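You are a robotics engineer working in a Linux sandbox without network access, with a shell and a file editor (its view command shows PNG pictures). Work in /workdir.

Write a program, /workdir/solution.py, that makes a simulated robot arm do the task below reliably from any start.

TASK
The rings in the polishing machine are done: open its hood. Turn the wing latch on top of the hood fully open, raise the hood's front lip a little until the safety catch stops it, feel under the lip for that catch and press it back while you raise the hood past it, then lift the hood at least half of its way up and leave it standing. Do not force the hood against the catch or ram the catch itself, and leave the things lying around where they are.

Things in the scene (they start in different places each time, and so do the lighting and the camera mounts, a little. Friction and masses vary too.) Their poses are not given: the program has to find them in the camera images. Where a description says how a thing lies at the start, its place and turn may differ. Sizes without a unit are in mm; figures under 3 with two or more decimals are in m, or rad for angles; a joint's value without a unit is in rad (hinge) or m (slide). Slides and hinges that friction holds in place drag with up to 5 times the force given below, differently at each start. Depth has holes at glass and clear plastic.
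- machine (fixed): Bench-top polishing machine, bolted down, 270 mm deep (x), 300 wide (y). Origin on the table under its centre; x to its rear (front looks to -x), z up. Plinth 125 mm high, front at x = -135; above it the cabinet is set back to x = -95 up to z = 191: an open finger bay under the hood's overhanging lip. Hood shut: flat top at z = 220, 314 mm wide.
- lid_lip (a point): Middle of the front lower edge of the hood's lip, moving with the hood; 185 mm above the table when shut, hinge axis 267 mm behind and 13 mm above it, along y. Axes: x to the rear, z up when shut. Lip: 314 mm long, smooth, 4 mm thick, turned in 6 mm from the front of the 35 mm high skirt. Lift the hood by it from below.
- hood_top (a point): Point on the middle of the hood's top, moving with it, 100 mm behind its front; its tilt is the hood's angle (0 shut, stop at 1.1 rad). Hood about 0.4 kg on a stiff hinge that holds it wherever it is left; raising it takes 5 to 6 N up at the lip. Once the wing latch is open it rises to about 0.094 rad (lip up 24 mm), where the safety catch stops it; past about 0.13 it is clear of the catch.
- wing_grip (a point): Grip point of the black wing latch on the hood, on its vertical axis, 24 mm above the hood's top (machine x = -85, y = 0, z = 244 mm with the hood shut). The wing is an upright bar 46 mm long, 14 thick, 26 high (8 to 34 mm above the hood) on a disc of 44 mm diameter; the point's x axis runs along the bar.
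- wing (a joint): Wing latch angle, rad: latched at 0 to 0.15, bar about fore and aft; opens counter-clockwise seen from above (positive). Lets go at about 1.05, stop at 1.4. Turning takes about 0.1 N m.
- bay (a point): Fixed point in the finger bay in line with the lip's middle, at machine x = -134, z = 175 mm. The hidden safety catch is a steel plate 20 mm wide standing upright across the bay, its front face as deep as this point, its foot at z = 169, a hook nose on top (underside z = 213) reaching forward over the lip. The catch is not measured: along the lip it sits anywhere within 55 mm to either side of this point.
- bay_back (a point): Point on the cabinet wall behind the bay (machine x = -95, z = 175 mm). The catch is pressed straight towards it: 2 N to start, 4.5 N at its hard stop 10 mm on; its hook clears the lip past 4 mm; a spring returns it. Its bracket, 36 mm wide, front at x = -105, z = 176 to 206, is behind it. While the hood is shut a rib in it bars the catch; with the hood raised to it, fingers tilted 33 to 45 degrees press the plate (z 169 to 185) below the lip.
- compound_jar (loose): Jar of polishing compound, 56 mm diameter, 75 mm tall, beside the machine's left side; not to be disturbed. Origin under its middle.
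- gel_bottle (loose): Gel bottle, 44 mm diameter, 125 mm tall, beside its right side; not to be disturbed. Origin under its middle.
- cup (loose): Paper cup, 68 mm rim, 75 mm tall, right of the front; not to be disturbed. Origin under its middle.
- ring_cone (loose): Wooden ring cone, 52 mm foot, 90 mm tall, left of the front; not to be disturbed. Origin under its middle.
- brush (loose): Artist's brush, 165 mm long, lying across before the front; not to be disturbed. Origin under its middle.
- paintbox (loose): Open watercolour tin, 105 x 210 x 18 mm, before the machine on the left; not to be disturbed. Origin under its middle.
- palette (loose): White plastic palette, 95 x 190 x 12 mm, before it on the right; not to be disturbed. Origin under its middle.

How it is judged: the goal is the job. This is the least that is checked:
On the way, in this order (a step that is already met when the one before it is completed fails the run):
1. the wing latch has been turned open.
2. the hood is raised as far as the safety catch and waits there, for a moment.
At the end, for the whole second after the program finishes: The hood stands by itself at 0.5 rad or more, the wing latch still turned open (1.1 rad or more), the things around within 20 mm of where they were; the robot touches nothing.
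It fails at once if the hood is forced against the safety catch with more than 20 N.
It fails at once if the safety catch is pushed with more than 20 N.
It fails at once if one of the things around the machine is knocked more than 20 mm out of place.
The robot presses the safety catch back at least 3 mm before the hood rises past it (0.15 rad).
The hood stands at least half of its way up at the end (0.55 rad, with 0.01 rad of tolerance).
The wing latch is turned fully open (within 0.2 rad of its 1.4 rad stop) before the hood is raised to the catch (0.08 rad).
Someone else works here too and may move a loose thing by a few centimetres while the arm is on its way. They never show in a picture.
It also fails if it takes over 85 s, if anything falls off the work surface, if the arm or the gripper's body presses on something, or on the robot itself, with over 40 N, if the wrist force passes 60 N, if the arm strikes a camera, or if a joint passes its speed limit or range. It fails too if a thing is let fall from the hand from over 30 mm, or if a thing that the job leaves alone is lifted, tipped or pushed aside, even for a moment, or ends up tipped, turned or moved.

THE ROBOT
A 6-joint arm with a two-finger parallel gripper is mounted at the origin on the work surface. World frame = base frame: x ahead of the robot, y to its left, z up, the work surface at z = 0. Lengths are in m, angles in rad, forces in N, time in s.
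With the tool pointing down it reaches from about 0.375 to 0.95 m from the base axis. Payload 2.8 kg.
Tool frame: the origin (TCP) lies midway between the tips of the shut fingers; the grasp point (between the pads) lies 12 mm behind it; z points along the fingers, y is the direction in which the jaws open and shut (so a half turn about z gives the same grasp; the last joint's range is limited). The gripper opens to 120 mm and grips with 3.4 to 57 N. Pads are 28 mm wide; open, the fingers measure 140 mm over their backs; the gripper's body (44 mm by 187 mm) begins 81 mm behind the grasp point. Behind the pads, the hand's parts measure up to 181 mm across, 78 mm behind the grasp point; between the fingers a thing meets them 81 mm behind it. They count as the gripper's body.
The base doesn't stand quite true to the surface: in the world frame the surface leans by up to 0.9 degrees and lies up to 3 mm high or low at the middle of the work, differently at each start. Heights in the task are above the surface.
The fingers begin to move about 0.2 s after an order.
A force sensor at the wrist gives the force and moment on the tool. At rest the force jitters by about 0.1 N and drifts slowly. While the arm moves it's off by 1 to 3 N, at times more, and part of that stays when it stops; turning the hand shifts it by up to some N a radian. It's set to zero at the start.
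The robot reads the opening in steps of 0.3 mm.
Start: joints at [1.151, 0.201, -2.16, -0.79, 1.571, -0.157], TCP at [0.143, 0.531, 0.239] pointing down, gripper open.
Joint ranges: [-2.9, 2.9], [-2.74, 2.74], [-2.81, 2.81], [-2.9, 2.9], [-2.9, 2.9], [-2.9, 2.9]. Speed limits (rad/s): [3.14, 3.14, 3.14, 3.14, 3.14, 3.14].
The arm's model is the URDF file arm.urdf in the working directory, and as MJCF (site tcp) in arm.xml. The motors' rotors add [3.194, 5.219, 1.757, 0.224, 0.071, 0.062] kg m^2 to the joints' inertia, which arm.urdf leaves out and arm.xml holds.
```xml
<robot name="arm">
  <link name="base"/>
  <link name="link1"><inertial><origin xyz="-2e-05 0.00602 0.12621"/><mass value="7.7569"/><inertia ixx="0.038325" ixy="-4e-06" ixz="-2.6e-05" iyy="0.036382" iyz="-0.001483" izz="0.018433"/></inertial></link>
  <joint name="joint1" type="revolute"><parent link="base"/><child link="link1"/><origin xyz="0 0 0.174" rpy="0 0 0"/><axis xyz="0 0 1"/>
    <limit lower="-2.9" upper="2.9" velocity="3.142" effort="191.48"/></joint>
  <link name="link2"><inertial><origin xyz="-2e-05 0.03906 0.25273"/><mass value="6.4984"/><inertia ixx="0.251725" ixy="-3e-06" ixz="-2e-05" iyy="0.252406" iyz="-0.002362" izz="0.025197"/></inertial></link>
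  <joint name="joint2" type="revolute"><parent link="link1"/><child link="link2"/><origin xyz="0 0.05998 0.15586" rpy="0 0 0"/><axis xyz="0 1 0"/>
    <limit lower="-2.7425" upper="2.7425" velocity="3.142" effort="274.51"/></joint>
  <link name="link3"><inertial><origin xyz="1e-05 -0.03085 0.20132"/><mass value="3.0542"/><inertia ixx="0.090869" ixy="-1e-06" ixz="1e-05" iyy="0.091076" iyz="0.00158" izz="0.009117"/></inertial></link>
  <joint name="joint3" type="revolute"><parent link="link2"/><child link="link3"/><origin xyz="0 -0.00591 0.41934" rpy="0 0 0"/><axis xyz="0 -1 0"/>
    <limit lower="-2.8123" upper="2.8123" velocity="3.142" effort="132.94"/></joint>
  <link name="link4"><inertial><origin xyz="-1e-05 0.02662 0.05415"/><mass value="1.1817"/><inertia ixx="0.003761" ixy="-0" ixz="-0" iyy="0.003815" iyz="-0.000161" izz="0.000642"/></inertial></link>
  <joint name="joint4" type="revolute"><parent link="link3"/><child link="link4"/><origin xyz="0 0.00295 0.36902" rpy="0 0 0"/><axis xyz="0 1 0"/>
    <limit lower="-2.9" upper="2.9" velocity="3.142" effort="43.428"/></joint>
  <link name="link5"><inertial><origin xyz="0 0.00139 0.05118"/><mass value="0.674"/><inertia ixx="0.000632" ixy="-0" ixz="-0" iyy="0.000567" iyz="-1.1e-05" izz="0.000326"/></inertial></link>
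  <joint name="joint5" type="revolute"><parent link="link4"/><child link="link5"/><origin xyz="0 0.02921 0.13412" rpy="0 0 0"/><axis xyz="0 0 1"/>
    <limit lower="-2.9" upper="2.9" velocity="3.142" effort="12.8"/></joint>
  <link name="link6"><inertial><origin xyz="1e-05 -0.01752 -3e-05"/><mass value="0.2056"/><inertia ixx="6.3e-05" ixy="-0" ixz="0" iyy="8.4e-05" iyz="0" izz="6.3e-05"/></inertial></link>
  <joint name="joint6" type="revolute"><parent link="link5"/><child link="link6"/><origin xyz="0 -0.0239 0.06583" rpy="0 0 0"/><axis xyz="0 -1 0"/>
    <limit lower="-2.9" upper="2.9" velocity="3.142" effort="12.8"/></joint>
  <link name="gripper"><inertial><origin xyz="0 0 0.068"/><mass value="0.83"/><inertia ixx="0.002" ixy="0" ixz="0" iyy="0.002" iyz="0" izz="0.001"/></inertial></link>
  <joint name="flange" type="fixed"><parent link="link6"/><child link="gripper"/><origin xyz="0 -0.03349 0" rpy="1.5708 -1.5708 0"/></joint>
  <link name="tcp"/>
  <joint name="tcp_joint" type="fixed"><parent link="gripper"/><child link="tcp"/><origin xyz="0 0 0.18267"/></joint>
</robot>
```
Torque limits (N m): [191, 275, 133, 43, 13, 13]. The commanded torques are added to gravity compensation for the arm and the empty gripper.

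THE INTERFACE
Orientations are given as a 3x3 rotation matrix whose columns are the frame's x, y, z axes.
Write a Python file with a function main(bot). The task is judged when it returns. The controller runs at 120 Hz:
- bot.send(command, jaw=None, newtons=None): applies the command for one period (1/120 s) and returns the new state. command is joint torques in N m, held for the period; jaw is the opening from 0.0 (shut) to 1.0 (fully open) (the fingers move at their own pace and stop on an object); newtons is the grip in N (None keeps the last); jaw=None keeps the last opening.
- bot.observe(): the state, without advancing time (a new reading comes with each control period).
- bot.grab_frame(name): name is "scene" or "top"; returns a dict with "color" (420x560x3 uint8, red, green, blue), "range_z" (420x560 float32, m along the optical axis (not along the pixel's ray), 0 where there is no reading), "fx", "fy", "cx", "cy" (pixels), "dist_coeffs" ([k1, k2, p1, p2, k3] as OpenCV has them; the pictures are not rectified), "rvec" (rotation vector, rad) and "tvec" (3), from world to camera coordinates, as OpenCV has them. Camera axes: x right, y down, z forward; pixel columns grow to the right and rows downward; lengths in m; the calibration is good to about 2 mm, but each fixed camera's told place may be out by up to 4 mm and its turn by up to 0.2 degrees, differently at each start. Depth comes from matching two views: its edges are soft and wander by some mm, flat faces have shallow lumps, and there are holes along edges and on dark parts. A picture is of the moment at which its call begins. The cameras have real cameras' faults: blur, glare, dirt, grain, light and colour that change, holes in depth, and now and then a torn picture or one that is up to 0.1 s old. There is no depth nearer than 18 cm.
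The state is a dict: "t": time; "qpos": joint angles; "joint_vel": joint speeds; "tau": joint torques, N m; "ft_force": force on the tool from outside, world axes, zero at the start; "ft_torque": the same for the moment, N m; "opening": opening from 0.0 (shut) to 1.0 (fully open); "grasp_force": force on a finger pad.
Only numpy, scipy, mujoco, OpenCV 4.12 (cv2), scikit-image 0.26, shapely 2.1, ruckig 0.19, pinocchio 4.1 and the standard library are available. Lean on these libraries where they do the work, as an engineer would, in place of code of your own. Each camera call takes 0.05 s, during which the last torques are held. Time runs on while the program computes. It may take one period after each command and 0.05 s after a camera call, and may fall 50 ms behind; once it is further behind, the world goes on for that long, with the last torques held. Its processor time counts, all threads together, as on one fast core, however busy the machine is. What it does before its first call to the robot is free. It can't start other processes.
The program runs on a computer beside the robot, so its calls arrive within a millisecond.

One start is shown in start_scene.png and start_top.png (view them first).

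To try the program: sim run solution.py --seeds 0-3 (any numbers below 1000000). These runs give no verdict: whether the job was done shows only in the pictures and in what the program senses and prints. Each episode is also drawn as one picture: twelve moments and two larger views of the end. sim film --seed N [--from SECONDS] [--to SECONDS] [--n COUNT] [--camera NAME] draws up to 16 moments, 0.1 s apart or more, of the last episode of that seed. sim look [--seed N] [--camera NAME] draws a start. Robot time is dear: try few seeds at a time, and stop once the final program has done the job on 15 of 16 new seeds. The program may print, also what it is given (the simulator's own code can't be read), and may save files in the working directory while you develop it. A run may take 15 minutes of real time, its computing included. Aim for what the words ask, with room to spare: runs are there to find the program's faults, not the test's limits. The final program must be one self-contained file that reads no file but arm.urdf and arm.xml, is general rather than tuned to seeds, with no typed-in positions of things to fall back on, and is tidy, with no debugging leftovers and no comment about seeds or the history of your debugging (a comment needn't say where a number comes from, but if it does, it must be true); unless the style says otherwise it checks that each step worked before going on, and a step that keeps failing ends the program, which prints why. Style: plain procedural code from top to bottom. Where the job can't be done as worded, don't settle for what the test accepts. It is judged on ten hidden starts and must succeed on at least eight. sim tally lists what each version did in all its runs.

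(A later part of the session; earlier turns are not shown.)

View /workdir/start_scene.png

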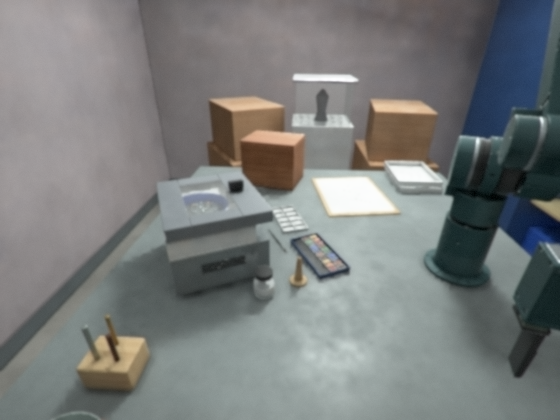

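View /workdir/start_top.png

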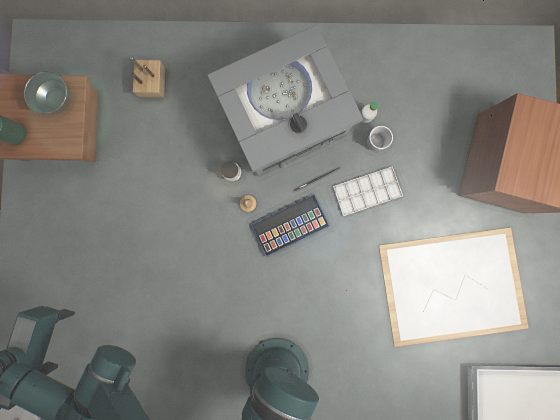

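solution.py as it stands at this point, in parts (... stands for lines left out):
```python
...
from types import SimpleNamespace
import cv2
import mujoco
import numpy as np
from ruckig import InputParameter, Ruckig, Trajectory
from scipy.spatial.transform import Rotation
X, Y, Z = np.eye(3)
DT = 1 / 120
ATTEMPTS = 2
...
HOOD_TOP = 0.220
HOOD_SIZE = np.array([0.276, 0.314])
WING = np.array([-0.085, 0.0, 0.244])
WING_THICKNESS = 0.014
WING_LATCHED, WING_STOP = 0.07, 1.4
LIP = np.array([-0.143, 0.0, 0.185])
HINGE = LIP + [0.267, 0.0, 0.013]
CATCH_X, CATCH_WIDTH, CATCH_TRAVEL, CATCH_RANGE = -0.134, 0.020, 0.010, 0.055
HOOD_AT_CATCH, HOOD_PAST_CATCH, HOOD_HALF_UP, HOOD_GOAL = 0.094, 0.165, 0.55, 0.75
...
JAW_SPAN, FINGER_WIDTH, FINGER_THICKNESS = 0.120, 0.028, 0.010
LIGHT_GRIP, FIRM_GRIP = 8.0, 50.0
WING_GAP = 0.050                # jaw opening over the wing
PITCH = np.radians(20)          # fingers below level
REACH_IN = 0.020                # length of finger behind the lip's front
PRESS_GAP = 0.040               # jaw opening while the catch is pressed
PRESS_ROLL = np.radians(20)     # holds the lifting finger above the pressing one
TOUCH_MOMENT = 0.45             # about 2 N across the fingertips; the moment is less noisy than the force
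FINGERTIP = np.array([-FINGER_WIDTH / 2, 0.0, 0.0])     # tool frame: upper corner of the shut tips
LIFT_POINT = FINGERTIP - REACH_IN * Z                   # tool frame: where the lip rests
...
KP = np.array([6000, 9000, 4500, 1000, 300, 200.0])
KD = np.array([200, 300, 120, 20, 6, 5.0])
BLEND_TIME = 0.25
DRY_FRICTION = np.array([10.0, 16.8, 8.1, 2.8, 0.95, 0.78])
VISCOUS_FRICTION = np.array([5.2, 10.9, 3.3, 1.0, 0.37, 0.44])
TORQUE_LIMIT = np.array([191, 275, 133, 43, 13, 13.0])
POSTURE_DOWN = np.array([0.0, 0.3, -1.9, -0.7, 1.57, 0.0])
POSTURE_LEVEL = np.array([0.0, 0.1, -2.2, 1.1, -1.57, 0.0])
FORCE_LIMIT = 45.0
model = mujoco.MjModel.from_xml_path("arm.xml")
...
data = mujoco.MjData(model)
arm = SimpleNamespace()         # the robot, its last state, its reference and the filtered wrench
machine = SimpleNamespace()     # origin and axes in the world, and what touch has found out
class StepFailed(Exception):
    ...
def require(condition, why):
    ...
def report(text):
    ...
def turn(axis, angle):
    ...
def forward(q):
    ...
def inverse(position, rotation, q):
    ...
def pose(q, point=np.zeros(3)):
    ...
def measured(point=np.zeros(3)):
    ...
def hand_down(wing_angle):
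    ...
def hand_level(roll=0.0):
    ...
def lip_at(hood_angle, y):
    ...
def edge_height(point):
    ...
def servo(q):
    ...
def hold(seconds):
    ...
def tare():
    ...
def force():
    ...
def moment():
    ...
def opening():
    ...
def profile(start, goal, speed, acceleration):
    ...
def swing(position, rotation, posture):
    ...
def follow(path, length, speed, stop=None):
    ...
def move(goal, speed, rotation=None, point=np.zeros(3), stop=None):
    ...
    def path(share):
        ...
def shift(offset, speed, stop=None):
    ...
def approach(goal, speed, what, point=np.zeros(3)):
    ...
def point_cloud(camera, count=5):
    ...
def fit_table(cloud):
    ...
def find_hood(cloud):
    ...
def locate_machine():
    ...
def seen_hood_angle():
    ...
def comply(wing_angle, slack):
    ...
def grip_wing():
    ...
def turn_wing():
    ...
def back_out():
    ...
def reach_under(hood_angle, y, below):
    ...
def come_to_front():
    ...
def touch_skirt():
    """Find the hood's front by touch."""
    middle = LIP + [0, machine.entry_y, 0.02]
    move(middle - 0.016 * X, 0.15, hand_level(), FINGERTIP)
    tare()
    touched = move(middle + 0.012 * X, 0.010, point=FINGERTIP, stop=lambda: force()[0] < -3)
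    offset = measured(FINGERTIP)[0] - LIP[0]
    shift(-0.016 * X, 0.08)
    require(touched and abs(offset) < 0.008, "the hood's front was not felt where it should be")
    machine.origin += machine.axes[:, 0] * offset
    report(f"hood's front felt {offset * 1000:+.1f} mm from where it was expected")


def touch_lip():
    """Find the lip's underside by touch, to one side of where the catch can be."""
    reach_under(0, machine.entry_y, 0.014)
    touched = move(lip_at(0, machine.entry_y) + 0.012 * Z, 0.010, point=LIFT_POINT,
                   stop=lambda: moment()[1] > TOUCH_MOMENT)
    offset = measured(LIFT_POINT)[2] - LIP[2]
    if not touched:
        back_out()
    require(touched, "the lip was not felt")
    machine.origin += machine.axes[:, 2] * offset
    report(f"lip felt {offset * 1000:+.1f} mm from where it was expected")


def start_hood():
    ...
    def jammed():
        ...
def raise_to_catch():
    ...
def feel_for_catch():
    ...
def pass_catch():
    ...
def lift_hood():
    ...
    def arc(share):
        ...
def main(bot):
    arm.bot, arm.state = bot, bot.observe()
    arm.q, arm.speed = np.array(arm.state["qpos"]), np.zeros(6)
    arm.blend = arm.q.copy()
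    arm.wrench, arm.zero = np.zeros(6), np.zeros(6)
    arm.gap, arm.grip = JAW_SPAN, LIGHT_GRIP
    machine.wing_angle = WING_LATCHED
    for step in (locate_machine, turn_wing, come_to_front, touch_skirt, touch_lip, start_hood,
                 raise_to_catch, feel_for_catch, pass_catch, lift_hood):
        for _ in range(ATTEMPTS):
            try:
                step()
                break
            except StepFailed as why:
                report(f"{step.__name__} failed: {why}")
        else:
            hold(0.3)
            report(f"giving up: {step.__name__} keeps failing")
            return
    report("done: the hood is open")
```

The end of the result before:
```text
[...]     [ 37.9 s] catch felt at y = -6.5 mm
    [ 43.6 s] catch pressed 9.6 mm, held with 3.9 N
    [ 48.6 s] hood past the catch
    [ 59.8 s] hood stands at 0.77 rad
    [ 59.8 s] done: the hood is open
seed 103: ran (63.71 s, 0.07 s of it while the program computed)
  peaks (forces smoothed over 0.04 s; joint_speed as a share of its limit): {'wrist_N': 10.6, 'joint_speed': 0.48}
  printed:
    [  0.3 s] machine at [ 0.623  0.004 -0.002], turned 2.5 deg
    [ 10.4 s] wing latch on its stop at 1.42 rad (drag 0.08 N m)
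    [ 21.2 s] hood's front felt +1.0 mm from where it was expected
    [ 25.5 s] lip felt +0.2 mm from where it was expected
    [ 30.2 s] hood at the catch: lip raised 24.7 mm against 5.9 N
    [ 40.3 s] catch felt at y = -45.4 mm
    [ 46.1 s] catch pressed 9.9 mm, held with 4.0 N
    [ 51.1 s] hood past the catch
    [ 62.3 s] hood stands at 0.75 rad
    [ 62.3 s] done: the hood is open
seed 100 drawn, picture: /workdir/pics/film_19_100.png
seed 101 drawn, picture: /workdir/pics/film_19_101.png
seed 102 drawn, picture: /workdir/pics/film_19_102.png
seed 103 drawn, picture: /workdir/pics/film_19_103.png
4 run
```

```bash
cd /workdir; for r in 104-107 108-111 112-115; do sim run solution.py --seeds $r > out_$r.txt; grep -v drawn out_$r.txt | sed 's/ from where it was expected//; s/(forces smoothed.*limit)//'; [ $(grep -c "done: the hood" out_$r.txt) -lt 4 ] && break; done; sim tally
python3 - <<'E'
import cv2,glob,numpy as np
for name,rg in(('v.png',range(100,108)),('v2.png',range(108,116))):
    ims=[]
    for s in rg:
        f=glob.glob(f'pics/film_*_{s}.png')
        if not f: continue
        im=cv2.imread(f[0]); a=np.hstack([im[20:170,25:225].repeat(2,0).repeat(2,1)[:300,:280],im[730:1030,130:450],im[730:1030,700:1060]]); cv2.putText(a,str(s),(5,20),0,.7,(0,255,255),2); ims.append(a)
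    if len(ims)==8: cv2.imwrite(name,np.hstack([np.vstack(ims[:4]),np.vstack(ims[4:])]))
E
```

View /workdir/v.png

View /workdir/v2.png

```text
seed 104: ran (62.8 s)
  peaks : {'wrist_N': 10.7, 'joint_speed': 0.48}
  printed:
    [  0.3 s] machine at [ 0.655 -0.032 -0.003], turned -20.0 deg
    [ 10.4 s] wing latch on its stop at 1.42 rad (drag 0.30 N m)
    [ 21.1 s] hood's front felt +1.4 mm
    [ 25.4 s] lip felt +1.1 mm
    [ 30.2 s] hood at the catch: lip raised 24.7 mm against 6.0 N
    [ 39.3 s] catch felt at y = +29.5 mm
    [ 45.2 s] catch pressed 10.2 mm, held with 3.9 N
    [ 50.2 s] hood past the catch
    [ 61.4 s] hood stands at 0.73 rad
    [ 61.4 s] done: the hood is open
seed 105: ran (57.97 s, 0.05 s of it while the program computed)
  peaks : {'wrist_N': 10.39, 'joint_speed': 0.48}
  printed:
    [  0.3 s] machine at [0.703 0.109 0.003], turned -12.9 deg
    [ 10.2 s] wing latch on its stop at 1.42 rad (drag 0.12 N m)
    [ 20.6 s] hood's front felt +0.4 mm
    [ 24.8 s] lip felt -1.3 mm
    [ 29.6 s] hood at the catch: lip raised 24.7 mm against 6.0 N
    [ 34.5 s] catch felt at y = -37.2 mm
    [ 40.4 s] catch pressed 10.0 mm, held with 3.8 N
    [ 45.4 s] hood past the catch
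    [ 56.5 s] hood stands at 0.77 rad
    [ 56.5 s] done: the hood is open
seed 106: ran (64.45 s, 0.12 s of it while the program computed)
  peaks : {'wrist_N': 9.85, 'joint_speed': 0.48}
  printed:
    [  0.3 s] machine at [ 0.744 -0.058 -0.001], turned 21.0 deg
    [ 10.6 s] wing latch on its stop at 1.42 rad (drag 0.14 N m)
    [ 21.9 s] hood's front felt +1.0 mm
    [ 26.3 s] lip felt +1.7 mm
    [ 31.2 s] hood at the catch: lip raised 24.7 mm against 5.2 N
    [ 41.0 s] catch felt at y = -40.9 mm
    [ 46.9 s] catch pressed 10.3 mm, held with 3.8 N
    [ 51.9 s] hood past the catch
    [ 63.0 s] hood stands at 0.74 rad
    [ 63.0 s] done: the hood is open
seed 107: ran (57.95 s)
  peaks : {'wrist_N': 10.09, 'joint_speed': 0.48}
  printed:
    [  0.3 s] machine at [ 0.675  0.005 -0.002], turned -4.2 deg
    [ 10.3 s] wing latch on its stop at 1.41 rad (drag 0.05 N m)
    [ 21.2 s] hood's front felt +0.8 mm
    [ 25.6 s] lip felt +0.9 mm
    [ 30.3 s] hood at the catch: lip raised 24.7 mm against 5.6 N
    [ 34.5 s] catch felt at y = -49.1 mm
    [ 40.3 s] catch pressed 9.9 mm, held with 4.0 N
    [ 45.4 s] hood past the catch
    [ 56.5 s] hood stands at 0.76 rad
    [ 56.5 s] done: the hood is open
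4 run
seed 108: ran (58.11 s)
  peaks : {'wrist_N': 10.47, 'joint_speed': 0.48}
  printed:
    [  0.3 s] machine at [ 0.68  -0.028  0.006], turned -4.1 deg
    [ 10.5 s] wing latch on its stop at 1.42 rad (drag 0.29 N m)
    [ 21.5 s] hood's front felt +1.7 mm
    [ 25.5 s] lip felt -2.7 mm
    [ 30.3 s] hood at the catch: lip raised 24.7 mm against 6.1 N
    [ 34.7 s] catch felt at y = -46.3 mm
    [ 40.5 s] catch pressed 10.0 mm, held with 4.0 N
    [ 45.5 s] hood past the catch
    [ 56.7 s] hood stands at 0.76 rad
    [ 56.7 s] done: the hood is open
seed 109: ran (58.23 s)
  peaks : {'wrist_N': 10.37, 'joint_speed': 0.48}
  printed:
    [  0.3 s] machine at [0.634 0.146 0.002], turned -8.2 deg
    [ 10.1 s] wing latch on its stop at 1.42 rad (drag 0.20 N m)
    [ 20.6 s] hood's front felt +1.3 mm
    [ 24.8 s] lip felt -0.5 mm
    [ 29.6 s] hood at the catch: lip raised 24.7 mm against 6.0 N
    [ 34.8 s] catch felt at y = -32.6 mm
    [ 40.6 s] catch pressed 10.1 mm, held with 3.8 N
    [ 45.6 s] hood past the catch
    [ 56.8 s] hood stands at 0.75 rad
    [ 56.8 s] done: the hood is open
seed 110: ran (58.71 s)
  peaks : {'wrist_N': 10.47, 'joint_speed': 0.48}
  printed:
    [  0.3 s] machine at [ 0.711  0.106 -0.001], turned 25.3 deg
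    [ 10.3 s] wing latch on its stop at 1.43 rad (drag 0.32 N m)
    [ 21.5 s] hood's front felt +1.9 mm
    [ 26.1 s] lip felt +3.5 mm
    [ 30.9 s] hood at the catch: lip raised 24.7 mm against 6.0 N
    [ 35.2 s] catch felt at y = +47.0 mm
    [ 41.1 s] catch pressed 10.3 mm, held with 3.8 N
    [ 46.1 s] hood past the catch
    [ 57.3 s] hood stands at 0.73 rad
    [ 57.3 s] done: the hood is open
seed 111: ran (58.26 s)
  peaks : {'wrist_N': 10.28, 'joint_speed': 0.48}
  printed:
    [  0.3 s] machine at [ 0.692 -0.025  0.003], turned -6.9 deg
    [ 10.5 s] wing latch on its stop at 1.43 rad (drag 0.28 N m)
    [ 21.4 s] hood's front felt +1.7 mm
    [ 25.6 s] lip felt -1.0 mm
    [ 30.4 s] hood at the catch: lip raised 24.7 mm against 5.4 N
    [ 34.9 s] catch felt at y = -44.1 mm
    [ 40.6 s] catch pressed 9.7 mm, held with 3.9 N
    [ 45.7 s] hood past the catch
    [ 56.8 s] hood stands at 0.76 rad
    [ 56.8 s] done: the hood is open
4 run
seed 112: ran (60.24 s, 0.13 s of it while the program computed)
  peaks : {'wrist_N': 10.83, 'joint_speed': 0.48}
  printed:
    [  0.3 s] machine at [ 0.669  0.153 -0.   ], turned -5.6 deg
    [ 10.1 s] wing latch on its stop at 1.41 rad (drag 0.21 N m)
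    [ 20.6 s] hood's front felt +0.5 mm
    [ 24.7 s] lip felt -1.4 mm
    [ 29.5 s] hood at the catch: lip raised 24.7 mm against 6.4 N
    [ 36.6 s] catch felt at y = -2.1 mm
    [ 42.5 s] catch pressed 10.3 mm, held with 4.1 N
    [ 47.5 s] hood past the catch
    [ 58.7 s] hood stands at 0.76 rad
    [ 58.7 s] done: the hood is open
seed 113: ran (57.76 s)
  peaks : {'wrist_N': 10.51, 'joint_speed': 0.48}
  printed:
    [  0.3 s] machine at [ 0.69  -0.002  0.002], turned 6.7 deg
    [ 10.4 s] wing latch on its stop at 1.41 rad (drag 0.26 N m)
    [ 21.2 s] hood's front felt +0.9 mm
    [ 25.5 s] lip felt +0.3 mm
    [ 30.3 s] hood at the catch: lip raised 24.7 mm against 6.1 N
    [ 34.3 s] catch felt at y = +51.4 mm
    [ 40.2 s] catch pressed 9.9 mm, held with 4.0 N
    [ 45.2 s] hood past the catch
    [ 56.3 s] hood stands at 0.77 rad
    [ 56.3 s] done: the hood is open
seed 114: ran (60.57 s, 0.14 s of it while the program computed)
  peaks : {'wrist_N': 10.83, 'joint_speed': 0.48}
  printed:
    [  0.3 s] machine at [ 0.738 -0.036 -0.002], turned 7.7 deg
    [ 10.4 s] wing latch on its stop at 1.42 rad (drag 0.27 N m)
    [ 21.4 s] hood's front felt +1.0 mm
    [ 25.9 s] lip felt +2.6 mm
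    [ 30.7 s] hood at the catch: lip raised 24.7 mm against 6.0 N
    [ 37.0 s] catch felt at y = +15.1 mm
    [ 42.8 s] catch pressed 10.2 mm, held with 4.1 N
    [ 47.8 s] hood past the catch
    [ 59.0 s] hood stands at 0.74 rad
    [ 59.0 s] done: the hood is open
seed 115: ran (63.58 s, 0.16 s of it while the program computed)
  peaks : {'wrist_N': 10.07, 'joint_speed': 0.48}
  printed:
    [  0.3 s] machine at [ 0.742 -0.031  0.002], turned 10.5 deg
    [ 10.4 s] wing latch on its stop at 1.42 rad (drag 0.20 N m)
    [ 21.4 s] hood's front felt +1.2 mm
    [ 25.3 s] lip felt -4.0 mm
    [ 30.1 s] hood at the catch: lip raised 24.7 mm against 5.6 N
    [ 40.0 s] catch felt at y = -43.6 mm
    [ 45.8 s] catch pressed 9.6 mm, held with 4.0 N
    [ 50.8 s] hood past the catch
    [ 62.0 s] hood stands at 0.77 rad
    [ 62.0 s] done: the hood is open
4 run
version 1, grab.py: 8 runs, on seeds 0-7; peak wrist force 1 N, highest fall 0 mm, largest shift of a thing to be left alone 0 mm
version 2, exp1.py: 1 runs, on seeds 1; peak wrist force 1 N, highest fall 0 mm, largest shift of a thing to be left alone 0 mm
version 3, dev.py: 1 runs, on seeds 0; peak wrist force 61 N, highest fall 0 mm, largest shift of a thing to be left alone 0 mm
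version 4, dev.py: 5 runs, on seeds 0-4; peak wrist force 11 N, highest fall 0 mm, largest shift of a thing to be left alone 0 mm
version 5, solution.py as it stands: 16 runs, on seeds 100-115; peak wrist force 11 N, highest fall 0 mm, largest shift of a thing to be left alone 0 mm
```

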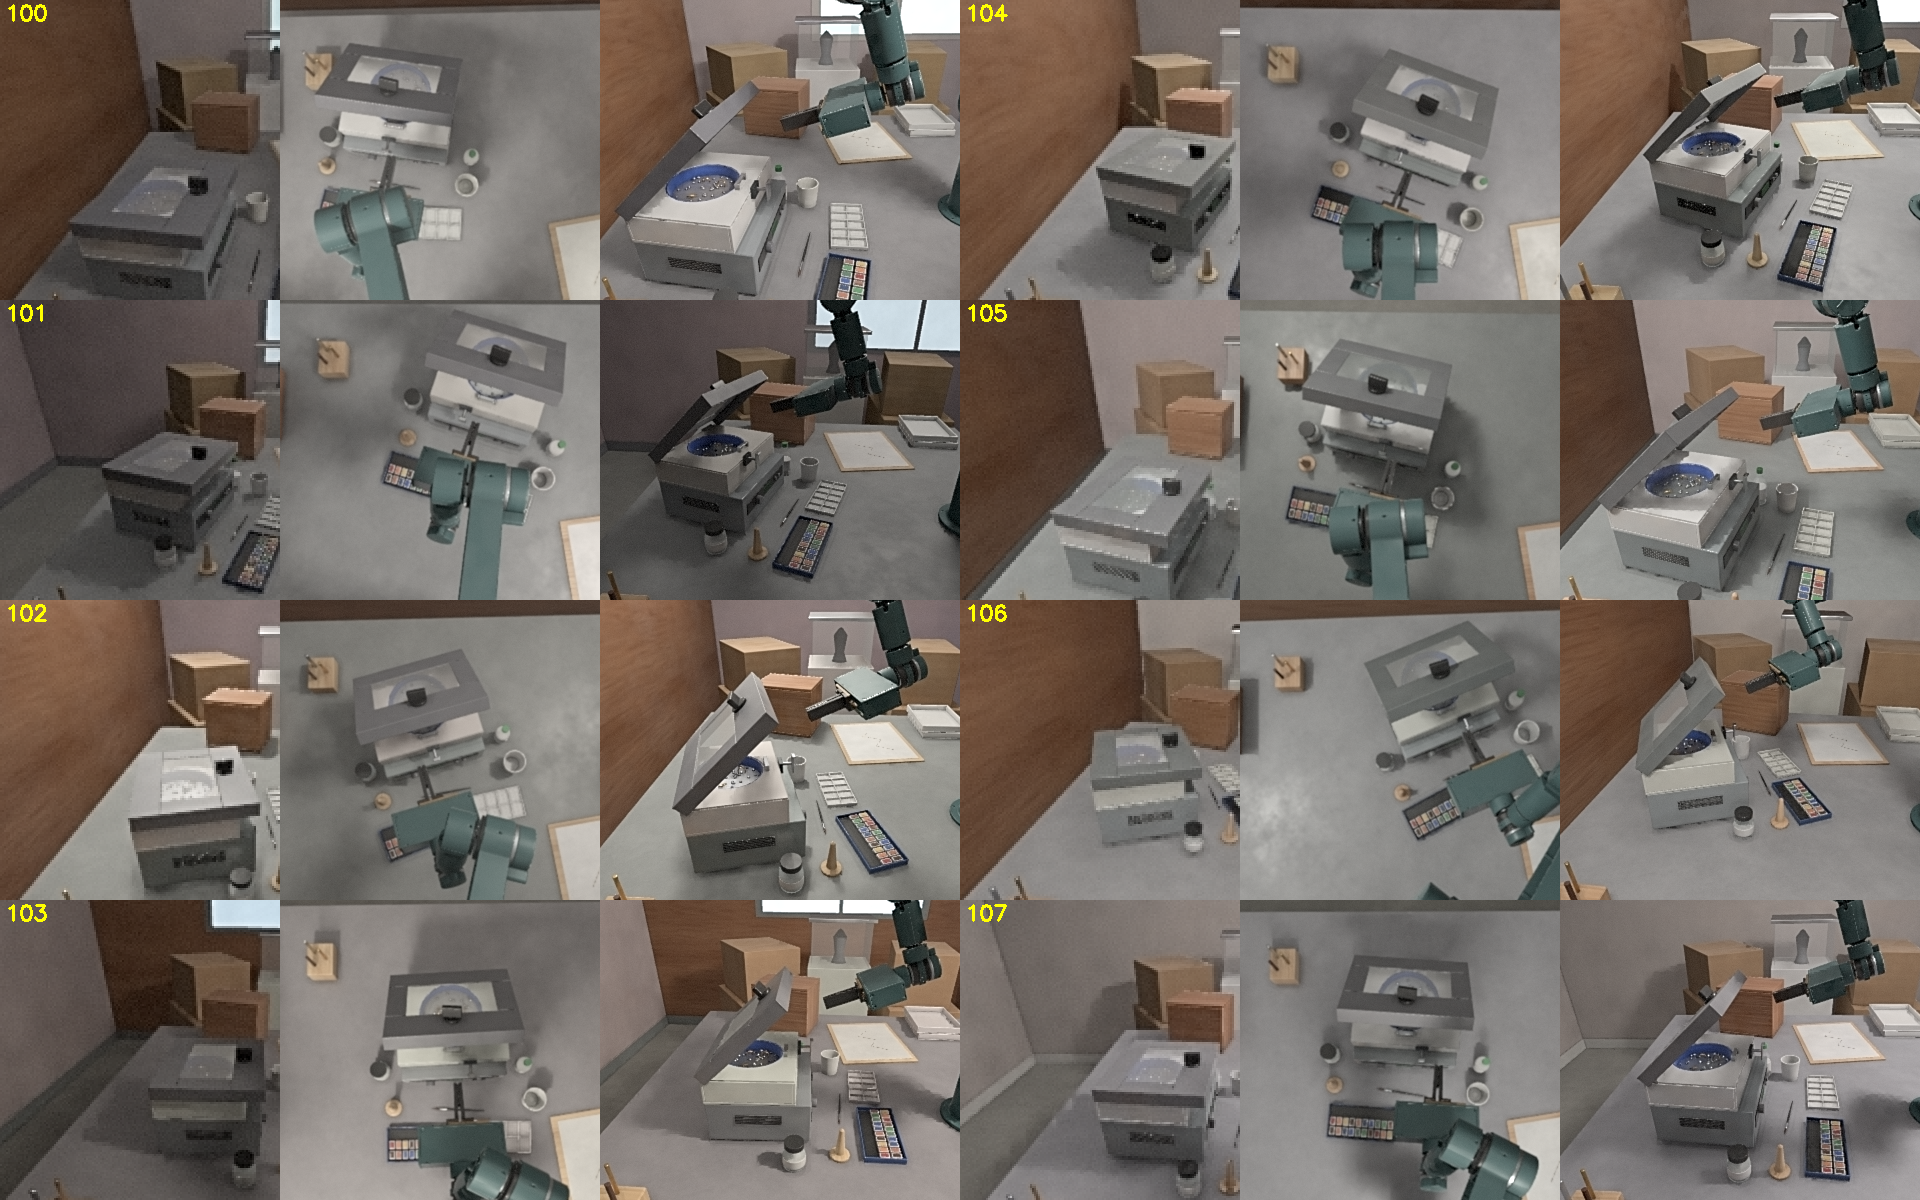

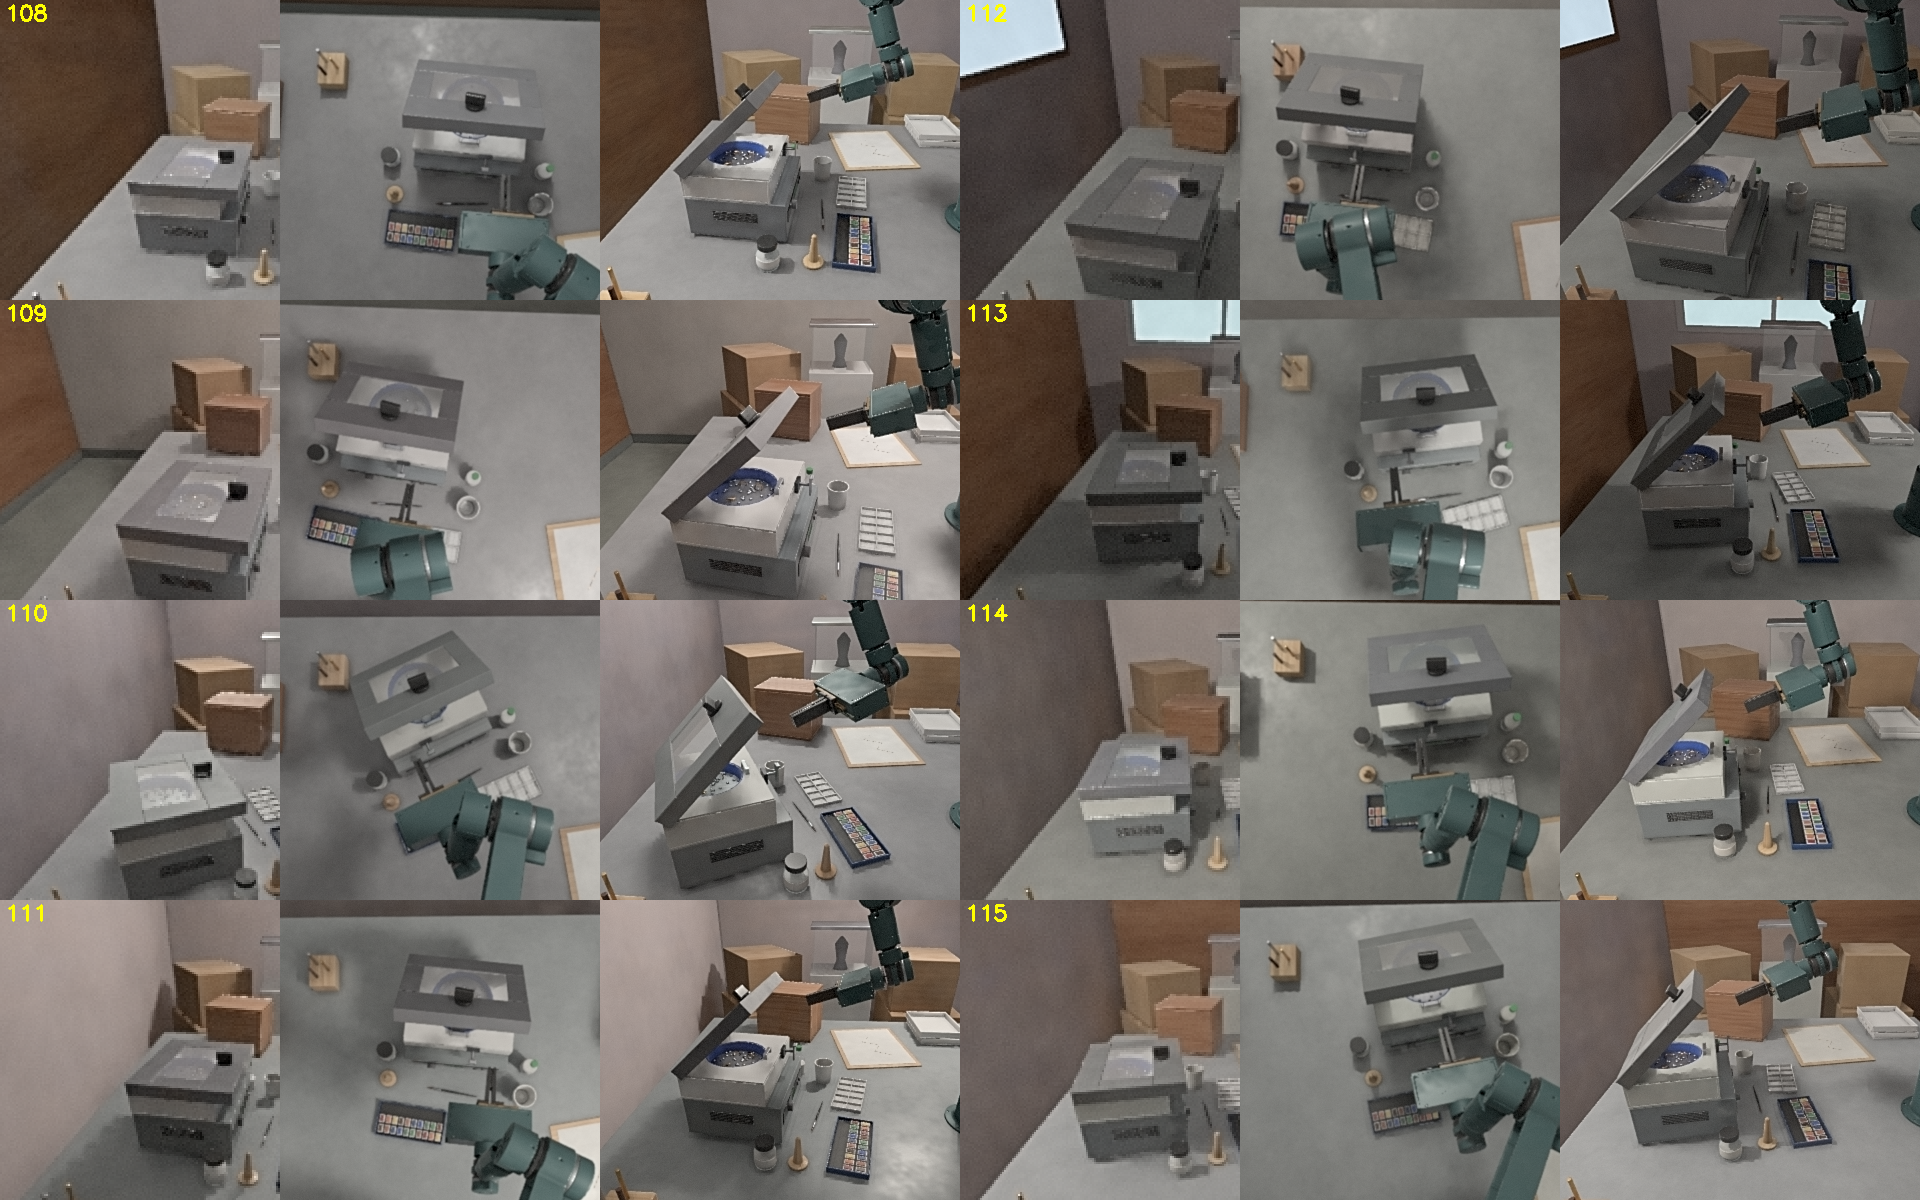

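```bash
cd /workdir; sed -n '1,62p;310,470p' solution.py; rm -rf dev.py __pycache__
```

```text
"""Open the hood of the polishing machine.

The cameras find the machine and touch refines its place. The hand turns the wing latch from
above, then works from the front with nearly level fingers: it raises the lip to the safety
catch, feels along the bay for the catch, presses it with one finger while the other raises the
lip past it, and swings the hood up.

Units are m, rad, N and s. Poses are in the machine's frame (x to its rear, z up) unless noted.
"""
from types import SimpleNamespace

import cv2
import mujoco
import numpy as np
from ruckig import InputParameter, Ruckig, Trajectory
from scipy.spatial.transform import Rotation

X, Y, Z = np.eye(3)
DT = 1 / 120
ATTEMPTS = 2

# The machine.
HOOD_TOP = 0.220
HOOD_SIZE = np.array([0.276, 0.314])
WING = np.array([-0.085, 0.0, 0.244])
WING_THICKNESS = 0.014
WING_LATCHED, WING_STOP = 0.07, 1.4
LIP = np.array([-0.143, 0.0, 0.185])
HINGE = LIP + [0.267, 0.0, 0.013]
CATCH_X, CATCH_WIDTH, CATCH_TRAVEL, CATCH_RANGE = -0.134, 0.020, 0.010, 0.055
HOOD_AT_CATCH, HOOD_PAST_CATCH, HOOD_HALF_UP, HOOD_GOAL = 0.094, 0.165, 0.55, 0.75

# The hand, and how it is held under the lip.
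JAW_SPAN, FINGER_WIDTH, FINGER_THICKNESS = 0.120, 0.028, 0.010
LIGHT_GRIP, FIRM_GRIP = 8.0, 50.0
WING_GAP = 0.050                # jaw opening over the wing
PITCH = np.radians(20)          # fingers below level
REACH_IN = 0.020                # length of finger behind the lip's front
PRESS_GAP = 0.040               # jaw opening while the catch is pressed
PRESS_ROLL = np.radians(20)     # holds the lifting finger above the pressing one
TOUCH_MOMENT = 0.45             # about 2 N across the fingertips; the moment is less noisy than the force
FINGERTIP = np.array([-FINGER_WIDTH / 2, 0.0, 0.0])     # tool frame: upper corner of the shut tips
LIFT_POINT = FINGERTIP - REACH_IN * Z                   # tool frame: where the lip rests

# The arm.
KP = np.array([6000, 9000, 4500, 1000, 300, 200.0])
KD = np.array([200, 300, 120, 20, 6, 5.0])
BLEND_TIME = 0.25
DRY_FRICTION = np.array([10.0, 16.8, 8.1, 2.8, 0.95, 0.78])
VISCOUS_FRICTION = np.array([5.2, 10.9, 3.3, 1.0, 0.37, 0.44])
TORQUE_LIMIT = np.array([191, 275, 133, 43, 13, 13.0])
POSTURE_DOWN = np.array([0.0, 0.3, -1.9, -0.7, 1.57, 0.0])
POSTURE_LEVEL = np.array([0.0, 0.1, -2.2, 1.1, -1.57, 0.0])
FORCE_LIMIT = 45.0

model = mujoco.MjModel.from_xml_path("arm.xml")
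model.opt.gravity[:] = 0
data = mujoco.MjData(model)
arm = SimpleNamespace()         # the robot, its last state, its reference and the filtered wrench
machine = SimpleNamespace()     # origin and axes in the world, and what touch has found out



def comply(wing_angle, slack):
    """One period with the hand at wing_angle, giving way to forces above slack."""
    push = force()
    excess = push * max(0.0, 1 - slack / max(np.linalg.norm(push), 1e-6))
    arm.drift += 0.2 * (np.clip(0.0012 * excess, -0.02, 0.02) - arm.drift)
    servo(inverse(pose(arm.q)[0] + arm.drift * DT, hand_down(wing_angle), arm.q))
    machine.wing_angle = wing_angle
    require(np.linalg.norm(push) < FORCE_LIMIT, "the wing latch pulls the hand aside")


def grip_wing():
    """Close lightly so that the hand centres itself on the bar, then firmly."""
    arm.gap, arm.drift = 0.0, np.zeros(3)
    for grip, seconds in ((LIGHT_GRIP, 1.2), (FIRM_GRIP, 0.5)):
        arm.grip = grip
        for _ in range(round(seconds / DT)):
            comply(machine.wing_angle, 1.5)
    require(abs(opening() - WING_THICKNESS) < 0.004, "the wing latch is not between the pads")


def turn_wing():
    """Grip the wing from above and turn it until its stop is felt."""
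    grip_place = WING - 0.008 * Z
    arm.gap, arm.grip = WING_GAP, LIGHT_GRIP
    swing(WING + 0.08 * Z, hand_down(machine.wing_angle), POSTURE_DOWN)
    move(WING + 0.04 * Z, 0.15)
    try:
        tare()
        approach(grip_place, 0.05, "over the wing latch")
        tare()
        grip_wing()
        drags = []
        for angle in profile(machine.wing_angle, WING_STOP - 0.1, 0.7, 1.5):
            comply(angle, 5.0)
            drags.append(-moment()[2])
            require(drags[-1] < 1.2, "the wing latch jams")
        drag = np.median(drags[len(drags) // 2:])
        while -moment()[2] < drag + 0.3:
            require(machine.wing_angle < WING_STOP + 0.1, "the wing latch's stop was not felt")
            comply(machine.wing_angle + 0.15 * DT, 5.0)
        require(abs(opening() - WING_THICKNESS) < 0.004, "the wing latch slipped in the grip")
        report(f"wing latch on its stop at {machine.wing_angle:.2f} rad (drag {drag:.2f} N m)")
        # The hand has settled on the wing's axis, which places the machine better than the cameras do.
        machine.origin += machine.axes[:, :2] @ (measured() - grip_place)[:2]
    finally:
        arm.gap = WING_GAP
        hold(0.6)
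        shift(0.05 * Z, 0.15)


# ---------------------------------------------------------------- the hood

def back_out():
    """Draw the fingers out from under the lip."""
    shift(-0.004 * Z, 0.03)
    shift((LIP[0] - 0.018 - pose(arm.q, FINGERTIP)[0][0]) * X, 0.04)


def reach_under(hood_angle, y, below):
    """From before the lip, put the shut fingers under it."""
    place = lip_at(hood_angle, y) - below * Z
    arm.gap = 0.0
    move(place - (REACH_IN + 0.016) * X, 0.1, hand_level(), LIFT_POINT)
    tare()
    approach(place, 0.04, "under the lip", LIFT_POINT)
    tare()


def come_to_front():
    """Turn the wrist over, well above the hood, so that the fingers point at the machine's front."""
    arm.gap, arm.grip = 0.0, FIRM_GRIP
    move(WING + [-0.03, 0, 0.16], 0.3)
    swing(LIP + [-0.04, machine.entry_y, 0.18], hand_level(), POSTURE_LEVEL)
    tare()


def touch_skirt():
    """Find the hood's front by touch."""
    middle = LIP + [0, machine.entry_y, 0.02]
    move(middle - 0.016 * X, 0.15, hand_level(), FINGERTIP)
    tare()
    touched = move(middle + 0.012 * X, 0.010, point=FINGERTIP, stop=lambda: force()[0] < -3)
    offset = measured(FINGERTIP)[0] - LIP[0]
    shift(-0.016 * X, 0.08)
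    require(touched and abs(offset) < 0.008, "the hood's front was not felt where it should be")
    machine.origin += machine.axes[:, 0] * offset
    report(f"hood's front felt {offset * 1000:+.1f} mm from where it was expected")


def touch_lip():
    """Find the lip's underside by touch, to one side of where the catch can be."""
    reach_under(0, machine.entry_y, 0.014)
    touched = move(lip_at(0, machine.entry_y) + 0.012 * Z, 0.010, point=LIFT_POINT,
                   stop=lambda: moment()[1] > TOUCH_MOMENT)
    offset = measured(LIFT_POINT)[2] - LIP[2]
    if not touched:
        back_out()
    require(touched, "the lip was not felt")
    machine.origin += machine.axes[:, 2] * offset
    report(f"lip felt {offset * 1000:+.1f} mm from where it was expected")


def start_hood():
    """Raise the lip to just short of the catch, and measure the hinge's drag on the way."""
    lifts = []

    def jammed():
        lifts.append(-force()[2])
        return lifts[-1] > 32

    if move(lip_at(HOOD_AT_CATCH, machine.entry_y) - 0.006 * Z, 0.010, point=LIFT_POINT, stop=jammed):
        shift(-0.008 * Z, 0.02)
        raise StepFailed("the hood does not rise")
    machine.drag = np.median(lifts[len(lifts) // 2:])


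def raise_to_catch():
    """Creep on until the force climbs above the hinge's drag, then let the hood wait there."""
    at_catch = lip_at(HOOD_AT_CATCH, machine.entry_y)
    stopped = move(at_catch + 0.008 * Z, 0.004, point=LIFT_POINT, stop=lambda: -force()[2] > machine.drag + 4)
    height = measured(LIFT_POINT)[2]
    shift(-0.008 * Z, 0.02)
    require(stopped and height > at_catch[2] - 0.0025, "the hood did not stop at the catch")
    hold(0.5)
    report(f"hood at the catch: lip raised {(height - LIP[2]) * 1000:.1f} mm against {machine.drag:.1f} N")


def feel_for_catch():
    """Slide the shut fingers along the bay until they meet the catch's edge."""
    start = lip_at(HOOD_AT_CATCH, machine.entry_y) - 0.014 * Z
    if pose(arm.q, FINGERTIP)[0][0] < LIP[0]:
        reach_under(HOOD_AT_CATCH, machine.entry_y, 0.014)
    move(start, 0.04, point=LIFT_POINT)
    tare()
    sweep = abs(machine.entry_y) + CATCH_RANGE
    touched = shift(-machine.side * sweep * Y, 0.016, stop=lambda: machine.side * moment()[2] > TOUCH_MOMENT)
    machine.catch_y = measured(FINGERTIP)[1] - machine.side * (FINGER_THICKNESS + CATCH_WIDTH / 2)
    shift(machine.side * 0.005 * Y, 0.03)
    back_out()
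    require(touched and abs(machine.catch_y) < CATCH_RANGE + 0.008, "the catch was not felt under the lip")
    report(f"catch felt at y = {machine.catch_y * 1000:+.1f} mm")


def pass_catch():
    """Press the catch back with the lower finger and raise the lip past it with the higher one."""
    rotation = hand_level(machine.side * PRESS_ROLL)
    presser = FINGERTIP - machine.side * PRESS_GAP / 2 * Y
    lifter = LIFT_POINT + machine.side * (PRESS_GAP / 2 + FINGER_THICKNESS) * Y
    # Press at the height that leaves the lifting finger just under the lip.
    lifter_over_presser = edge_height((CATCH_X + CATCH_TRAVEL) * X + rotation @ (lifter - presser))
    plate = np.array([CATCH_X, machine.catch_y, lip_at(HOOD_AT_CATCH, 0)[2] - 0.004 - lifter_over_presser])
    arm.gap = PRESS_GAP
    move(plate - 0.030 * X, 0.1, rotation, presser)
    try:
        tare()
        approach(plate - 0.005 * X, 0.03, "before the catch", presser)
        tare()
        bottomed = move(plate + (CATCH_TRAVEL + 0.005) * X, 0.006, point=presser, stop=lambda: force()[0] < -8)
        depth = measured(presser)[0] - CATCH_X
        require(bottomed and depth > CATCH_TRAVEL - 0.0025, "the catch does not go back to its stop")
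```

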